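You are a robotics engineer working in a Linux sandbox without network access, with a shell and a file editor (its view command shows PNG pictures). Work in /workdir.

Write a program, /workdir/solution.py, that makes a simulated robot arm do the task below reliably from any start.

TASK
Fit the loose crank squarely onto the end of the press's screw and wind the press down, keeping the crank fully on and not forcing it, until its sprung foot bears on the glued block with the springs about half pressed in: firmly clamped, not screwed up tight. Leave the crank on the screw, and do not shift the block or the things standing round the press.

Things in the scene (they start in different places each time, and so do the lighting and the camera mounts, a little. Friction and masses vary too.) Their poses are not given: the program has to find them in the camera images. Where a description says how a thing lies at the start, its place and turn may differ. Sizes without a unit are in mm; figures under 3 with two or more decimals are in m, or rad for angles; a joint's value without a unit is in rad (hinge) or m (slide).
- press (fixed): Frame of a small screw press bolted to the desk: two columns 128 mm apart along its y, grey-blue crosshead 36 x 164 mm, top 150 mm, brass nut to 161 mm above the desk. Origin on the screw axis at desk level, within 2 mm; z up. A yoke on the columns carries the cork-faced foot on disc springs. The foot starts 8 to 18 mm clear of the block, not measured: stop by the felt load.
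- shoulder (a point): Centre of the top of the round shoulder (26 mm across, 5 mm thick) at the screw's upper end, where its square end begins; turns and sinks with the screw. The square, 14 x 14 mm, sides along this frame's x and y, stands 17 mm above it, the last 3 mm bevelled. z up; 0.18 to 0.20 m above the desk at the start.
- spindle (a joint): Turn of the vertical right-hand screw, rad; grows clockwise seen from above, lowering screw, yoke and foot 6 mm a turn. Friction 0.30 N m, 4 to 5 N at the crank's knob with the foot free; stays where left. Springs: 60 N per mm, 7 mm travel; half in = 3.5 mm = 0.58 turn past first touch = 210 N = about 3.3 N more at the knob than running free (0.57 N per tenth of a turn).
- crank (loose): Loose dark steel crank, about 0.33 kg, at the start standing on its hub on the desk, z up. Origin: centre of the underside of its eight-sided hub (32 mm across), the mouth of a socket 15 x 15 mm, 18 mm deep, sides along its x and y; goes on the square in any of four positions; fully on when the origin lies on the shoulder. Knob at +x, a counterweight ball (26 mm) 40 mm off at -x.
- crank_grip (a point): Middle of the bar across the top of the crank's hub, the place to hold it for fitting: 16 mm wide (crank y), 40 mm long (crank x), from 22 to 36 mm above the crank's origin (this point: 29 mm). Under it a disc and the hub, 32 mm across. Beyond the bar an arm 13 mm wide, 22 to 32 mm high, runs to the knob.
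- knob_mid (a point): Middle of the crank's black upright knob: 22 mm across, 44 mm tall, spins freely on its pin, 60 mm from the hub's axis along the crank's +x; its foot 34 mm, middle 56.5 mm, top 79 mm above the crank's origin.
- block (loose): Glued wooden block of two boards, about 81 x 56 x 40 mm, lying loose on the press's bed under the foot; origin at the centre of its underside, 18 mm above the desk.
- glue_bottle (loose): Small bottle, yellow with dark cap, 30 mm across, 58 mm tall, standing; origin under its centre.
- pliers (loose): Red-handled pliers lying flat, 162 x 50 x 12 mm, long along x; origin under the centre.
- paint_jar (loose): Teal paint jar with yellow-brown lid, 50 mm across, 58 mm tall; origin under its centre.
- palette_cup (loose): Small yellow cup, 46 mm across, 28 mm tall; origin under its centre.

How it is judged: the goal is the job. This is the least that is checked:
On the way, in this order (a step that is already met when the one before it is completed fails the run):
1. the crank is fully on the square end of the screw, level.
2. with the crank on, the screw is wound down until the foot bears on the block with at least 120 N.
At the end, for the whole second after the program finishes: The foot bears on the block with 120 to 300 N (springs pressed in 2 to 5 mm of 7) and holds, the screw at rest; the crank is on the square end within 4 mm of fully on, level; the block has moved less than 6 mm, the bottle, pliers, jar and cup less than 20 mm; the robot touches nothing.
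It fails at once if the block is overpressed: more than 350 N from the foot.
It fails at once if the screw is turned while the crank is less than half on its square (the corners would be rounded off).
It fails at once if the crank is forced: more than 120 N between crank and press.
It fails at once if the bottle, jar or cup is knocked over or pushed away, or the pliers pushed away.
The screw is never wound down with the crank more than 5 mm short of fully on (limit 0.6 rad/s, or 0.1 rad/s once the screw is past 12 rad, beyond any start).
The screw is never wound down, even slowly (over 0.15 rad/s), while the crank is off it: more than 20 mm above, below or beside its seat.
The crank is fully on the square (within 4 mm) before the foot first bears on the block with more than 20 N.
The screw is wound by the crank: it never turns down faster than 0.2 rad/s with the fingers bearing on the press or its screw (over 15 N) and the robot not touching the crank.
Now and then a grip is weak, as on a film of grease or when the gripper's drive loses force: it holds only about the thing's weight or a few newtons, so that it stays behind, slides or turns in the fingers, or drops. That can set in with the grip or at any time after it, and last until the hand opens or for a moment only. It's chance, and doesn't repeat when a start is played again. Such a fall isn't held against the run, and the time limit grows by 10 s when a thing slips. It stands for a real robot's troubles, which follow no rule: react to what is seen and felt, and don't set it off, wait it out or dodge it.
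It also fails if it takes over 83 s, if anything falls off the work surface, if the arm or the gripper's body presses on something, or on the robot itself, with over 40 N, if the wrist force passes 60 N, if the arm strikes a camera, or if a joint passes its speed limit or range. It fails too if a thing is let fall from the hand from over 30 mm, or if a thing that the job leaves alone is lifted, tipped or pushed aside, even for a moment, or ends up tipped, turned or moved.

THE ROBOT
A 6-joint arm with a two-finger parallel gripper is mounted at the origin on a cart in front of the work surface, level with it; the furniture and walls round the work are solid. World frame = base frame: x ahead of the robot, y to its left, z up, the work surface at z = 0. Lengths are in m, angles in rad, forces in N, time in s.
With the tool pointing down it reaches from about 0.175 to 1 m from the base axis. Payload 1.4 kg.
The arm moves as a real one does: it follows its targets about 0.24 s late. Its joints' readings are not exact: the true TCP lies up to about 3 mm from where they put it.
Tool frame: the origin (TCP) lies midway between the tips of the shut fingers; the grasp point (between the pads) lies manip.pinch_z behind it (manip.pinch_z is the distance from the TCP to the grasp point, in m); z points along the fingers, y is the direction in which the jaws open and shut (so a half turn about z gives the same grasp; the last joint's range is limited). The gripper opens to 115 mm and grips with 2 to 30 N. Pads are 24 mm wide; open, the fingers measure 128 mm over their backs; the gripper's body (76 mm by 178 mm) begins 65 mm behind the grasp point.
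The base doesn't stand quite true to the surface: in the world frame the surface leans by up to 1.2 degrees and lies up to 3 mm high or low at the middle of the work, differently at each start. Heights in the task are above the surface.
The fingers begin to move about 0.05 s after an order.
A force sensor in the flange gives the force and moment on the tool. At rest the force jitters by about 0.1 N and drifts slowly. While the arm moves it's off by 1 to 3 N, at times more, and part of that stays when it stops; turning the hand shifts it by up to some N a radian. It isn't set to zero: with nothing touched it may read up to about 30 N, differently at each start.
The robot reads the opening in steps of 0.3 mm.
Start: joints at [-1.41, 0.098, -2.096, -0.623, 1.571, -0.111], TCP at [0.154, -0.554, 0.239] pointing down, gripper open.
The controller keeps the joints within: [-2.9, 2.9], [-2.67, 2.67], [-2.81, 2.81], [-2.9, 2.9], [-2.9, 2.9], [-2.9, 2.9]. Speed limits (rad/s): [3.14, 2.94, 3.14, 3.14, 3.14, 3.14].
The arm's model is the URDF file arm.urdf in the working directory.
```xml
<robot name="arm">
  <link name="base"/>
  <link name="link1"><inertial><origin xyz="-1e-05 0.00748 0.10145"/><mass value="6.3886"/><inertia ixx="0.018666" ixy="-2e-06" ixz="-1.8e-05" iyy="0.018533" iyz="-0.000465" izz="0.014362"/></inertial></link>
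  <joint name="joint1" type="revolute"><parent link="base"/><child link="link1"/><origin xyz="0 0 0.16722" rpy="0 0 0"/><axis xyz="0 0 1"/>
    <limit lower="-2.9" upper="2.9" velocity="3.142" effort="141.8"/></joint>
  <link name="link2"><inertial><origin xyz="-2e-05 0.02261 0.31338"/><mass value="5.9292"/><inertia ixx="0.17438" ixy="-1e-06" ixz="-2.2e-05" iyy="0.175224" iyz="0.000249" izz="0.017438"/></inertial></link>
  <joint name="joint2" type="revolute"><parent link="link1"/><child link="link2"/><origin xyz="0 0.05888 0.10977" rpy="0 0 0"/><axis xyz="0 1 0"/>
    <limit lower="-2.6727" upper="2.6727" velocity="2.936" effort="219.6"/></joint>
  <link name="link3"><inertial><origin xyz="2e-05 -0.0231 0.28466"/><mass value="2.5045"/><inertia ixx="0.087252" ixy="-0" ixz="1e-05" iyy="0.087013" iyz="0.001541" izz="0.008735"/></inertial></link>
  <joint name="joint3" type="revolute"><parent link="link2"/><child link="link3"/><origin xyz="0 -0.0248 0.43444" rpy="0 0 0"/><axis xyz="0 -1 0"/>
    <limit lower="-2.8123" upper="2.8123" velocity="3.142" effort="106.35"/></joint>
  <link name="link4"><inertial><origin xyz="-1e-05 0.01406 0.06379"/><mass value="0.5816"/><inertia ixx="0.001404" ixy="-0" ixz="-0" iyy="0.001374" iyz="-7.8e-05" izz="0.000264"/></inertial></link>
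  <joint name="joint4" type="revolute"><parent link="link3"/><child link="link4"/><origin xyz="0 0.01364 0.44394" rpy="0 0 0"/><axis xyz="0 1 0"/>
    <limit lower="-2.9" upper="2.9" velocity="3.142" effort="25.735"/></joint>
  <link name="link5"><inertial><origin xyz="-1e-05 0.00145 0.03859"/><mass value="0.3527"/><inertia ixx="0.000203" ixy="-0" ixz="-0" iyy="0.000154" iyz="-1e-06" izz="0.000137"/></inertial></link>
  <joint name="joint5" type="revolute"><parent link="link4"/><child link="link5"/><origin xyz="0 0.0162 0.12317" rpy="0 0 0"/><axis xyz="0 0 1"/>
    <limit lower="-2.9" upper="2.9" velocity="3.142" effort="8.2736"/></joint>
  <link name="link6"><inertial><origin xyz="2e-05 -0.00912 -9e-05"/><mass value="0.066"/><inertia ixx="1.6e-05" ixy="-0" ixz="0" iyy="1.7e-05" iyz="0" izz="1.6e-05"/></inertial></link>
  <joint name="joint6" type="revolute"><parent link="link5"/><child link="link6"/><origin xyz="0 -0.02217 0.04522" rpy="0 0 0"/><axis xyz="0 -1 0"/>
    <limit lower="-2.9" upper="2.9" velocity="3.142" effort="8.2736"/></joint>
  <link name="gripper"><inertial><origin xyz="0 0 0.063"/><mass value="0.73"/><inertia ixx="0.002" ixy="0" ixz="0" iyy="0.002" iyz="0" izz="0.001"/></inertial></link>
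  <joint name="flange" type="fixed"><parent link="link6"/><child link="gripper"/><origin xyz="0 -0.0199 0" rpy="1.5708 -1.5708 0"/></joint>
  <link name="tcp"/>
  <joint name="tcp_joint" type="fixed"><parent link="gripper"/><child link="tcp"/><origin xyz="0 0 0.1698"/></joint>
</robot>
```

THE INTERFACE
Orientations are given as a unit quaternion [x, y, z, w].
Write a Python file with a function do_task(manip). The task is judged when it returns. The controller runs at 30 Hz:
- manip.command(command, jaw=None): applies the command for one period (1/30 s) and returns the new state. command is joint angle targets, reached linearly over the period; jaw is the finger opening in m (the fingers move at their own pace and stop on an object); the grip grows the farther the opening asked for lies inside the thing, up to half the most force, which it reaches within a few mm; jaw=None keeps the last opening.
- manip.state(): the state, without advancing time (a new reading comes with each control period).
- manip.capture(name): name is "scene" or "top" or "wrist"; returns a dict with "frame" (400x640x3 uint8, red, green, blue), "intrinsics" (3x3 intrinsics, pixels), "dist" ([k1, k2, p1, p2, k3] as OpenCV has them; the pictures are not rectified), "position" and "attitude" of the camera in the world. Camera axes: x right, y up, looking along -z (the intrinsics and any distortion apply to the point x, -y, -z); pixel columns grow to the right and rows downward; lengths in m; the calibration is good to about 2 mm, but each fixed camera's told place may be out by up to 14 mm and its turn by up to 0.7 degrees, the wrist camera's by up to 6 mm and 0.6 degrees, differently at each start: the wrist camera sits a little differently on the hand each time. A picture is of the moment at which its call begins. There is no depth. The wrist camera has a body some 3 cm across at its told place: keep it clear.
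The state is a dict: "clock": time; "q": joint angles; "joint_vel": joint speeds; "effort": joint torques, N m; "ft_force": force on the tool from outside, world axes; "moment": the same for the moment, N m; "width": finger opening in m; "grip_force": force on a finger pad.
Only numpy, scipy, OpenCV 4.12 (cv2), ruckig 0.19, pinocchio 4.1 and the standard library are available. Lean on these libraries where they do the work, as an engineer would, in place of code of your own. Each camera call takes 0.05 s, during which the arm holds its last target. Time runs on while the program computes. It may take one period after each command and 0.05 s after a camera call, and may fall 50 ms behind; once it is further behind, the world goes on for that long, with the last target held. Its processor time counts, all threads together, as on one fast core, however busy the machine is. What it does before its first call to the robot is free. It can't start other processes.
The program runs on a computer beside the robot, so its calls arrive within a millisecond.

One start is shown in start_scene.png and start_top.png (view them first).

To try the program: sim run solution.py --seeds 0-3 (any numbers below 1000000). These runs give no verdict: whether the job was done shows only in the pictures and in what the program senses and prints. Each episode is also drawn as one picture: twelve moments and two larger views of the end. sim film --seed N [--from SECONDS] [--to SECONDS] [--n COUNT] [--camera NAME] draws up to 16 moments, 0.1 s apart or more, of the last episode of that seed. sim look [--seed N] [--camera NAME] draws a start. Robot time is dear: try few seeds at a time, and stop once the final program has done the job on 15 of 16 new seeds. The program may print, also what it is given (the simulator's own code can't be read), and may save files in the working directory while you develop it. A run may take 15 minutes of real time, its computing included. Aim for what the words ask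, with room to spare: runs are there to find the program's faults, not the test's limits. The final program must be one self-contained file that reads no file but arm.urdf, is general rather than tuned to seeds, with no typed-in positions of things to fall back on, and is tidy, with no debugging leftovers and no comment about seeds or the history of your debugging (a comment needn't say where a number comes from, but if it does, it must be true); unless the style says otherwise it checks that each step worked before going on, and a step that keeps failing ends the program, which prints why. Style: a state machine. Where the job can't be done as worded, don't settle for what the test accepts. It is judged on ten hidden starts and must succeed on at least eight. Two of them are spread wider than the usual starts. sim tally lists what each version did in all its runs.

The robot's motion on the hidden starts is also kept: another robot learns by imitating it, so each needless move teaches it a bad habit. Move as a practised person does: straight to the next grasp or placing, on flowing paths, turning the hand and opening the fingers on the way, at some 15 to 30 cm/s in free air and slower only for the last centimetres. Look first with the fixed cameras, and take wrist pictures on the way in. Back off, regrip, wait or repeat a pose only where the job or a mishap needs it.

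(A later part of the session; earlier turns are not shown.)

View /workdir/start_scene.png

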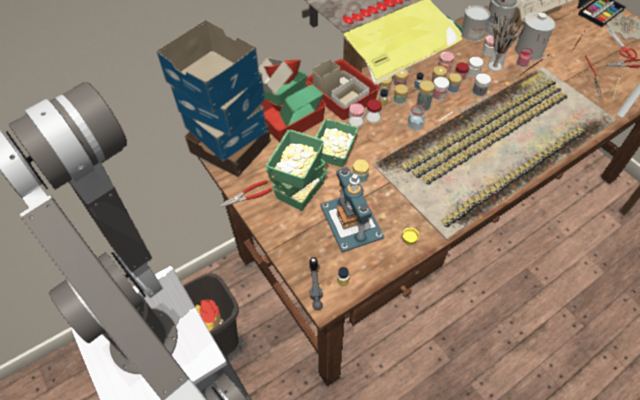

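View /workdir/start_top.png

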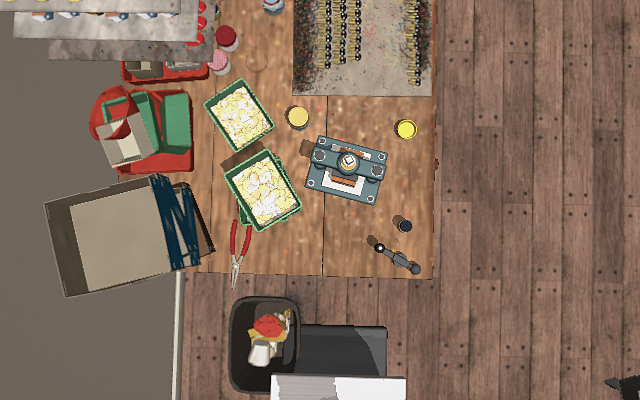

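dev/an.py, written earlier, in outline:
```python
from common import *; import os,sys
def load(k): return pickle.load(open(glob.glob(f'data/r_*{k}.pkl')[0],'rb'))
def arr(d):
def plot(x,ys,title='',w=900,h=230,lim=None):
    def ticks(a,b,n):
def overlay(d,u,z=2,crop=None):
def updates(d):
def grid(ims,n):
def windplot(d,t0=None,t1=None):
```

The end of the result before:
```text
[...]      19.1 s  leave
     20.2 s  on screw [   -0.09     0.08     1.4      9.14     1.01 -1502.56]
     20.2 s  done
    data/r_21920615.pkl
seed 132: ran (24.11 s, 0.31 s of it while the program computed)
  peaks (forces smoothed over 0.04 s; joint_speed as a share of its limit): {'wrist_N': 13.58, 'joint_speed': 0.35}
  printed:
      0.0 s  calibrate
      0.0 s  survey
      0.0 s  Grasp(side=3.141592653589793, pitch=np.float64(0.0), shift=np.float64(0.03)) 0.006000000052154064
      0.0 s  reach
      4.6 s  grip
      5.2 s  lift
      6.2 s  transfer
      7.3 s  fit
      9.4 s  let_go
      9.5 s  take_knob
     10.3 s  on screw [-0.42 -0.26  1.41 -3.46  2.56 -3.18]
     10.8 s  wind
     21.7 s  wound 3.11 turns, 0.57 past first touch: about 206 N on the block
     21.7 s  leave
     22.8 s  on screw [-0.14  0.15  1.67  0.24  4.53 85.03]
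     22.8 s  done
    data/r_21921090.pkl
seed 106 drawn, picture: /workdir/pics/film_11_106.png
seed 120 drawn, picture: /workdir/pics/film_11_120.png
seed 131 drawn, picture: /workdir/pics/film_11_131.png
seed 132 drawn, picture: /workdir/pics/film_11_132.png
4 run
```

```bash
cd /workdir/dev; cat >> an.py <<'E'
def fitplot(d,n=0,w=900):
    A=arr(d); t=A['clock']; t0=[a for a,b in d['notes'] if b=='fit'][n]; t1=[a for a,b in d['notes'] if a>t0][0]+.3
    u=[u for u in d['upd'] if d['pics'][u['pic']]['s']['clock']<t0 and 'press' in u['things']][-1]; T=Tracker(); T.x=u['x']; T.held=True
    m=(t>t0-.4)&(t<t1); R=np.array([pose_of(T.placement('screw').actInv(T.placement('crank',forward(q)))) for q in A['q'][m]])
    S=T.placement('screw').rotation; F=A['ft_force'][m]; F=(F-F[15:25].mean(0))@S; M=A['moment'][m]; M=M-M[15:25].mean(0)
    return np.vstack([plot(t[m],[R[:,2]*100,R[:,0]*1e3,R[:,1]*1e3,np.degrees(wrap(R[:,5],TURN/4))],'gap cm, x, y, yaw',lim=(-2,4),w=w),plot(t[m],[F[:,2],F[:,0],F[:,1],M[:,2]*20],'Fz Fx Fy Mz*20',w=w)])
E
python - <<'E'
from an import *
D=[load(k) for k in ('18538','21294','20615','21090')]
grid([windplot(d) for d in D],2); os.rename('/tmp/m.png','/tmp/m2.png')
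grid([fitplot(d) for d in D]+[fitplot(D[1],1)],2)
updates(D[1])
E
```

View /tmp/m.png

View /tmp/m2.png

```text
0 0.00 0.044 {'h': 0.98} M [ 2.   3.4  1.5 -3.9  0.5  3.8] P [0. 0. 0. 0. 0.] h 190.0 sq 0.0 C [0. 0. 0. 0. 0.] 0.0
1 0.05 0.020 {'c': 1.0, 'p': 0.82} M [ 2.   3.4  1.5 -3.9  0.5  3.8] P [594.  -77.8  -0.5   1.1   9.2] h 190.0 sq 0.0 C [469.   46.9   0.1  -0.3   1.2] -43.8
2 2.81 0.031 {'c': 0.57, 'p': 0.54} M [ 2.   3.4  1.5 -3.8  0.4  3.8] P [599.4 -73.1  -0.5   2.2   7.3] h 190.0 sq 45.0 C [473.8  51.9  -1.5   0.7   4.6] -44.1
3 3.09 0.024 {'c': 0.75, 'p': 0.43} M [ 1.9  3.5  1.5 -3.6  0.7  3.8] P [599.4 -73.2  -0.6   2.    7.4] h 190.0 sq 45.0 C [473.8  51.8  -1.9   2.    2.1] -44.0
4 3.38 0.020 {'c': 0.97, 'p': 0.65} M [ 1.4  3.6  1.3 -2.3  4.2  3.4] P [598.3 -74.6   0.   -0.1   6.1] h 190.0 sq 45.0 C [473.1  50.2  -1.7  -0.3  -1.7] -43.9
5 3.66 0.020 {'c': 0.96, 'p': 0.5} M [ 0.9  3.7  1.2 -1.5  7.3  3.1] P [597.7 -75.3   0.3  -2.2   6.9] h 190.0 sq 45.0 C [472.4  49.2  -1.9  -3.3  -1.8] -43.8
6 3.94 0.016 {'c': 0.89, 'p': 0.43} M [ 0.6  3.7  1.1 -1.9  9.   3. ] P [597.3 -75.4   0.2  -2.6   7.7] h 190.0 sq 45.0 C [472.   48.9  -2.   -4.4  -0.8] -43.8
7 5.33 0.016 {'c': 0.87} M [ 0.7  3.5  1.2 -2.9  8.3  3.1] P [597.2 -75.3   0.2  -1.8   7.9] h 190.0 sq 45.0 C [ -1.5  -0.1 -25.3  -4.4  -0. ] 1.0
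8 5.61 0.012 {'c': 0.95} M [ 0.7  3.5  1.2 -3.   8.2  3.1] P [597.2 -75.3   0.1  -1.7   7.8] h 190.0 sq 45.0 C [ -0.9  -0.2 -24.4  -6.3  -5.1] 0.6
9 5.89 0.015 {'c': 0.98} M [ 0.7  3.5  1.2 -3.   8.2  3.1] P [597.2 -75.3   0.1  -1.7   7.9] h 190.0 sq 45.0 C [ -0.9  -0.2 -24.3  -5.9  -5.1] 0.6
10 6.17 0.016 {'c': 0.98} M [ 0.7  3.5  1.2 -3.   8.2  3.1] P [597.2 -75.3   0.1  -1.7   7.9] h 190.0 sq 45.0 C [ -0.9  -0.2 -24.3  -5.5  -5.1] 0.7
11 6.46 0.016 {'c': 0.97} M [ 0.7  3.5  1.2 -3.   8.2  3.1] P [597.2 -75.3   0.1  -1.7   7.9] h 190.0 sq 45.0 C [ -1.   -0.1 -24.5  -5.9  -4.7] 0.7
12 6.46 0.016 {'p': 0.94} M [ 0.7  3.5  1.2 -2.9  8.5  3. ] P [597.1 -75.5   0.2  -2.8   8. ] h 190.0 sq 45.0 C [ -1.5  -0.1 -25.3  -4.5   0. ] 1.0
13 6.74 0.017 {'c': 0.95} M [ 0.7  3.5  1.2 -3.   8.3  3. ] P [597.1 -75.5   0.2  -2.7   8. ] h 190.0 sq 45.0 C [ -1.   -0.1 -24.8  -6.1  -4.8] 0.7
14 6.74 0.016 {'p': 0.58} M [ 0.7  3.5  1.2 -3.4  8.3  3.2] P [597.1 -75.6  -0.   -2.5   8.5] h 190.0 sq 45.0 C [ -1.5  -0.1 -25.3  -4.5   0.2] 0.9
15 7.03 0.020 {'c': 0.92} M [ 0.7  3.4  1.2 -3.6  8.2  3.2] P [597.1 -75.6  -0.   -2.3   8.5] h 190.0 sq 45.0 C [ -1.1  -0.2 -24.4  -7.8  -2.5] 0.6
16 7.03 0.020 {'p': 0.66} M [ 0.9  3.3  1.3 -4.3  7.4  3.4] P [597.1 -75.9   0.2  -2.    8.4] h 190.0 sq 45.0 C [ -1.5  -0.1 -25.3  -4.2   0.4] 0.9
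17 7.31 0.023 {'c': 0.95} M [ 0.9  3.3  1.3 -4.4  7.2  3.4] P [597.1 -75.9   0.2  -1.8   8.4] h 190.0 sq 45.0 C [ -1.1  -0.1 -24.5  -7.1  -2.8] 0.5
18 7.31 0.021 {'s': 0.31, 'p': 0.54} M [ 1.3  3.2  1.4 -5.2  4.9  3.2] P [597.4 -76.1   1.5  -2.3   5.1] h 190.0 sq 45.0 C [ -1.5   0.  -25.3  -3.1   0.7] 0.7
19 7.59 0.024 {'c': 0.95} M [ 1.3  3.2  1.4 -5.3  4.8  3.2] P [597.4 -76.1   1.5  -2.2   5.1] h 190.0 sq 45.0 C [ -1.   -0.  -24.4  -4.9  -3.5] 0.4
20 7.59 0.022 {'s': 0.36, 'p': 0.62} M [ 1.5  3.2  1.4 -4.8  3.2  3. ] P [597.8 -76.1   1.4  -2.    4. ] h 190.0 sq 45.0 C [ -1.5   0.  -25.3  -2.4   0.6] 0.7
21 7.88 0.020 {'c': 0.92} M [ 1.5  3.2  1.5 -4.9  3.1  3. ] P [597.8 -76.1   1.4  -1.9   4. ] h 190.0 sq 45.0 C [ -1.2   0.  -24.5  -4.4  -1.6] 0.3
22 7.88 0.019 {'s': 0.52, 'p': 0.65} M [ 1.6  3.3  1.5 -4.2  2.2  2.9] P [598.2 -76.1   1.4  -1.4   2.7] h 193.9 sq 43.8 C [ -1.5   0.1 -25.3  -1.9   0.5] 0.6
23 8.16 0.024 {'c': 0.94} M [ 1.6  3.3  1.5 -4.2  2.2  2.9] P [598.2 -76.1   1.4  -1.4   2.7] h 193.9 sq 43.7 C [ -1.1   0.1 -24.8  -3.   -2.6] 0.4
24 8.44 0.020 {'c': 0.87} M [ 1.6  3.3  1.5 -4.2  2.2  2.9] P [598.2 -76.1   1.4  -1.4   2.7] h 193.9 sq 43.7 C [ -1.1  -0.  -24.8  -3.1  -2.7] 0.5
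25 11.22 0.028 {'s': 0.92, 'p': 0.93} M [ 1.7  3.3  1.5 -4.4  1.8  3.1] P [597.9 -76.    1.5  -1.3   0.9] h 193.2 sq 41.4 C [ -1.5   0.1 -25.3  -1.8   0.5] 0.6
26 11.51 0.030 {'c': 0.92} M [ 1.7  3.3  1.5 -4.5  1.8  3.1] P [597.9 -76.    1.5  -1.3   0.9] h 193.2 sq 41.4 C [ -1.7   0.2 -24.8   0.4  17. ] 0.0
27 11.51 0.020 {'s': 0.92, 'p': 0.92} M [ 1.8  3.3  1.5 -4.3  1.6  3.1] P [597.9 -76.    1.5  -1.3  -0.1] h 193.0 sq 40.9 C [ -1.7   0.2 -24.8   0.4  17. ] 0.0
28 11.79 0.024 {'c': 0.91} M [ 1.8  3.3  1.5 -4.3  1.6  3.1] P [597.9 -76.    1.5  -1.3  -0.1] h 193.0 sq 40.9 C [ -1.6   0.2 -24.4   0.6  16.7] -0.1
29 11.79 0.020 {'s': 0.78, 'p': 0.85} M [ 1.8  3.4  1.5 -4.   1.2  3.1] P [598.  -76.    1.5  -1.   -0.6] h 193.0 sq 40.8 C [ -1.7   0.2 -24.8   0.4  17. ] 0.0
30 12.07 0.020 {'c': 0.86} M [ 1.8  3.4  1.5 -4.   1.2  3.1] P [598.  -76.    1.5  -1.   -0.6] h 193.0 sq 40.8 C [ -1.6   0.2 -24.5   0.9  16.8] -0.1
31 12.36 0.024 {'c': 0.89} M [ 1.8  3.4  1.5 -4.   1.2  3.1] P [598.  -76.    1.5  -1.   -0.6] h 193.0 sq 40.8 C [ -1.6   0.2 -24.3   0.6  17.1] -0.1
32 12.64 0.024 {'c': 0.88} M [ 1.8  3.4  1.5 -4.   1.2  3.1] P [598.  -76.    1.5  -1.   -0.6] h 193.0 sq 40.8 C [ -1.7   0.2 -24.2   0.4  18.1] -0.1
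33 14.26 0.024 {'c': 0.91, 'p': 0.93} M [ 1.8  3.4  1.5 -4.   1.1  3.2] P [597.9 -76.    1.5  -1.1  -0.6] h 193.1 sq 40.8 C [597.9 -75.7 193.9  -2.4  -1.5] 40.0
34 14.54 0.024 {'c': 0.84, 'p': 0.93} M [ 1.8  3.4  1.5 -4.   1.1  3.2] P [597.9 -76.    1.4  -1.2  -0.6] h 193.1 sq 40.8 C [598.  -75.7 194.   -2.2  -1.4] 40.1
35 14.82 0.024 {'c': 0.61, 'p': 0.93} M [ 1.8  3.4  1.5 -4.1  1.   3. ] P [598.  -75.9   1.4  -1.1  -0.6] h 193.1 sq 40.8 C [598.  -75.7 194.   -2.7  -1.7] 40.0
36 27.01 0.024 {'c': 0.79, 'p': 0.87} M [ 1.8  3.4  1.5 -4.1  1.2  2.8] P [598.  -75.9   1.4  -1.3  -0.7] h 175.2 sq -1037.6 C [597.7 -75.4 177.   -1.8  -6.3] -1033.0
```

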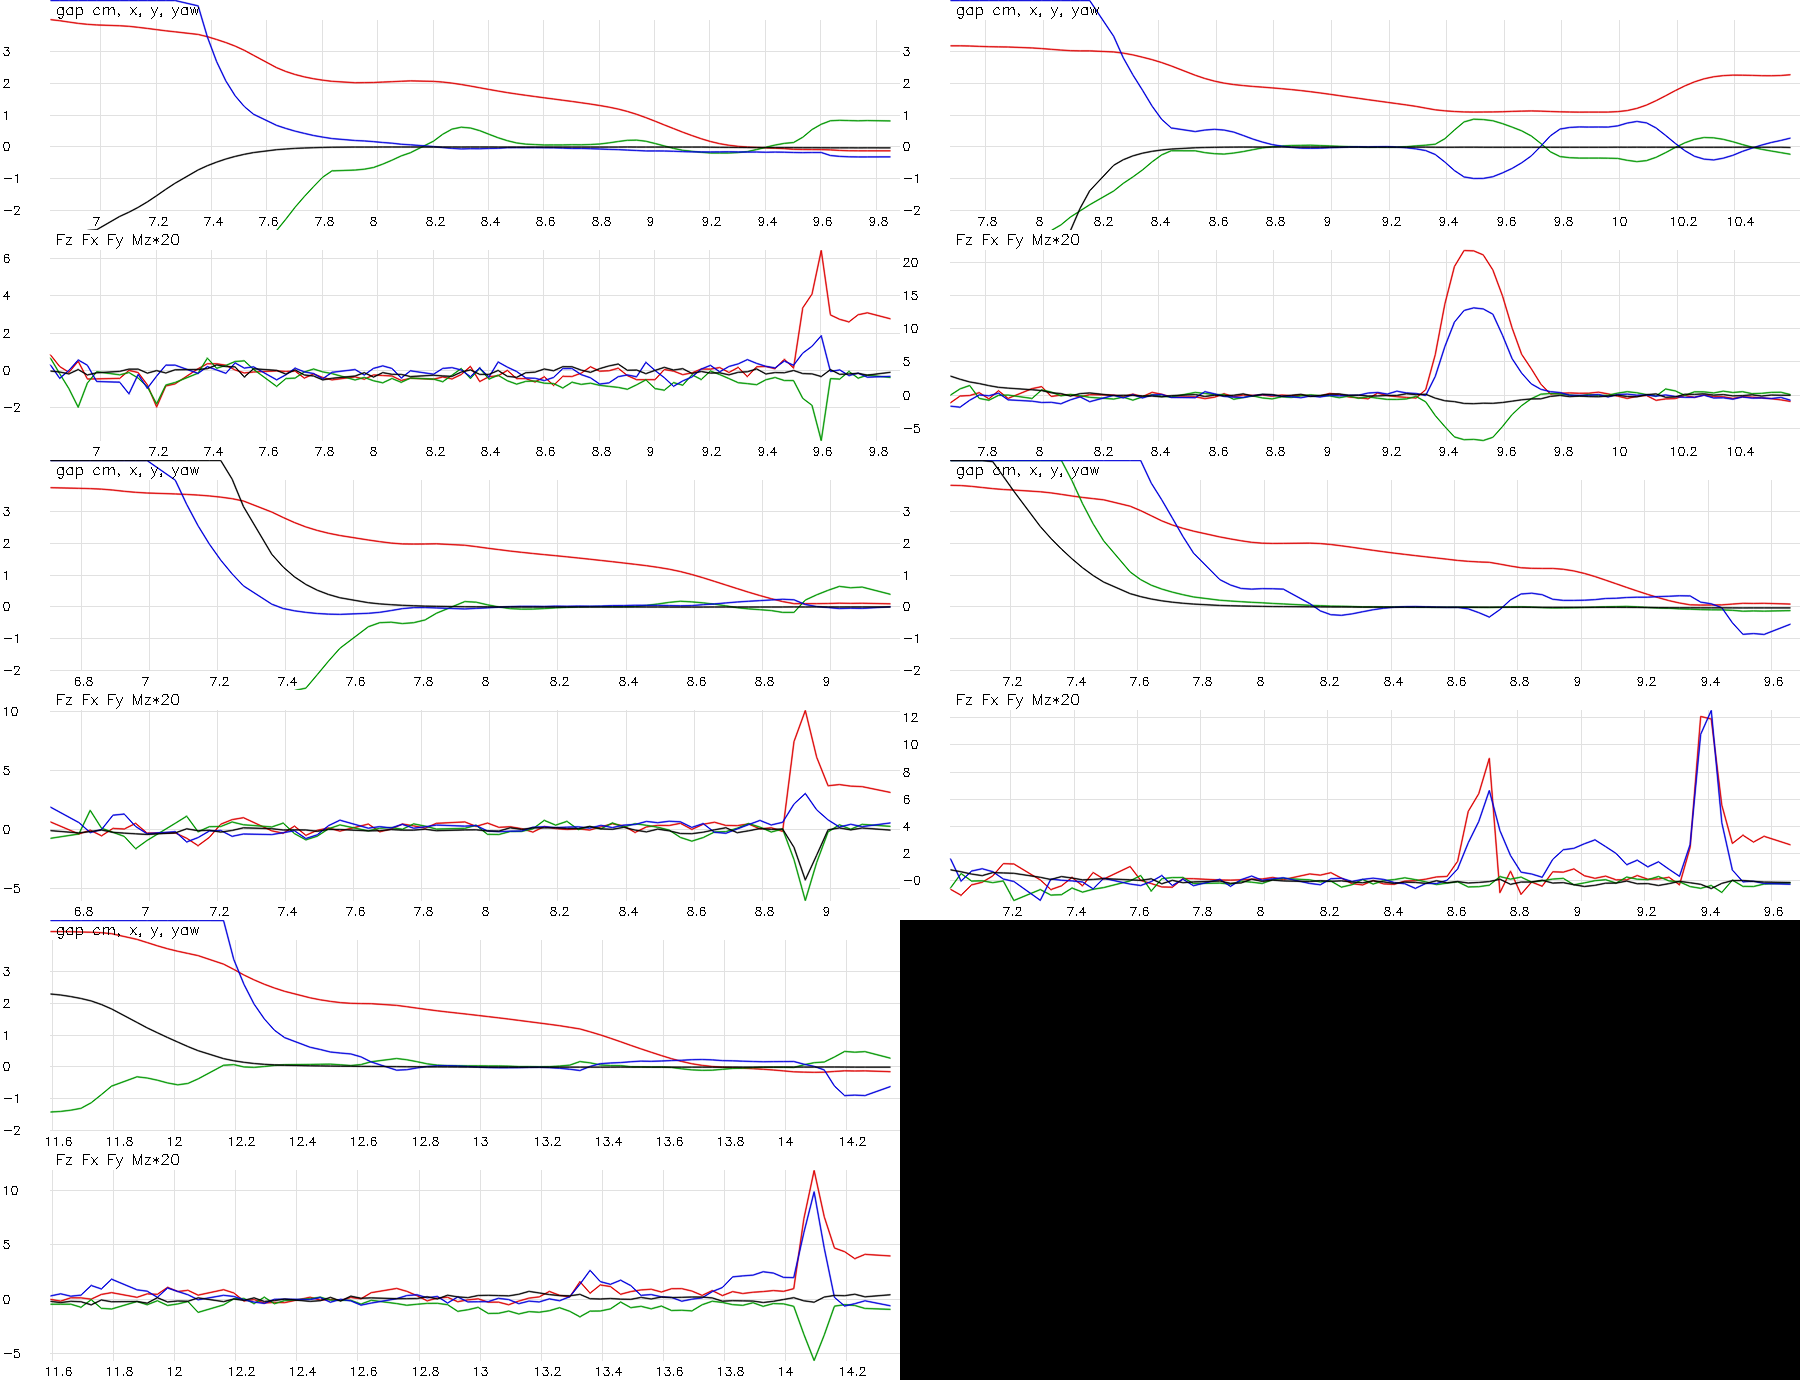

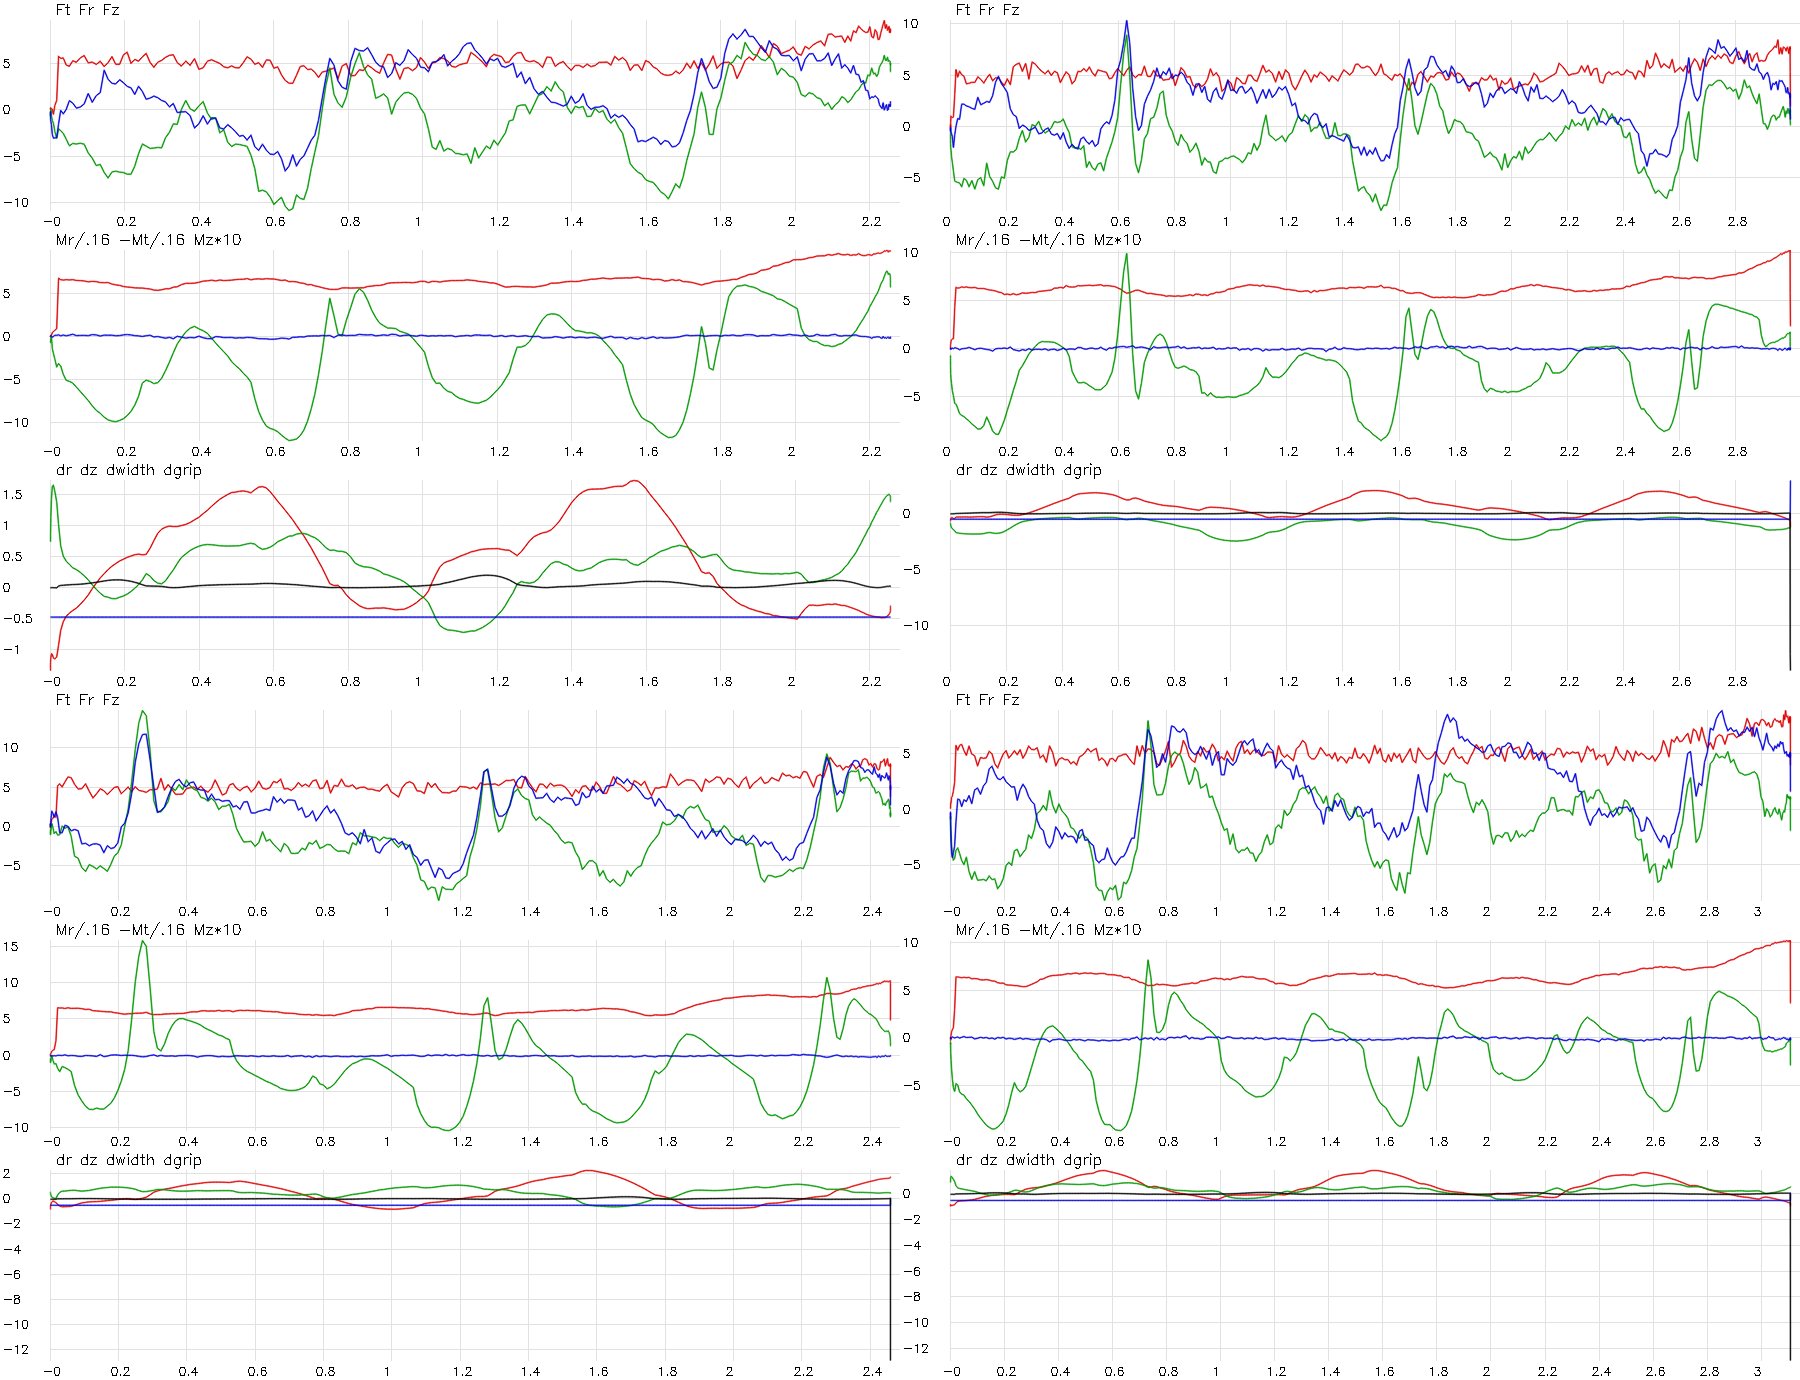

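```bash
cd /workdir/dev; python - <<'E'
from an import *
d=load('21294'); grid([overlay(d,d['upd'][i])[:,:] for i in (2,3,5,18,20,25)],2)
im=cv2.imread('/tmp/m.png'); cv2.imwrite('/tmp/m.png',cv2.resize(im,None,fx=.78,fy=.78,interpolation=cv2.INTER_AREA))
E
```

View /tmp/m.png

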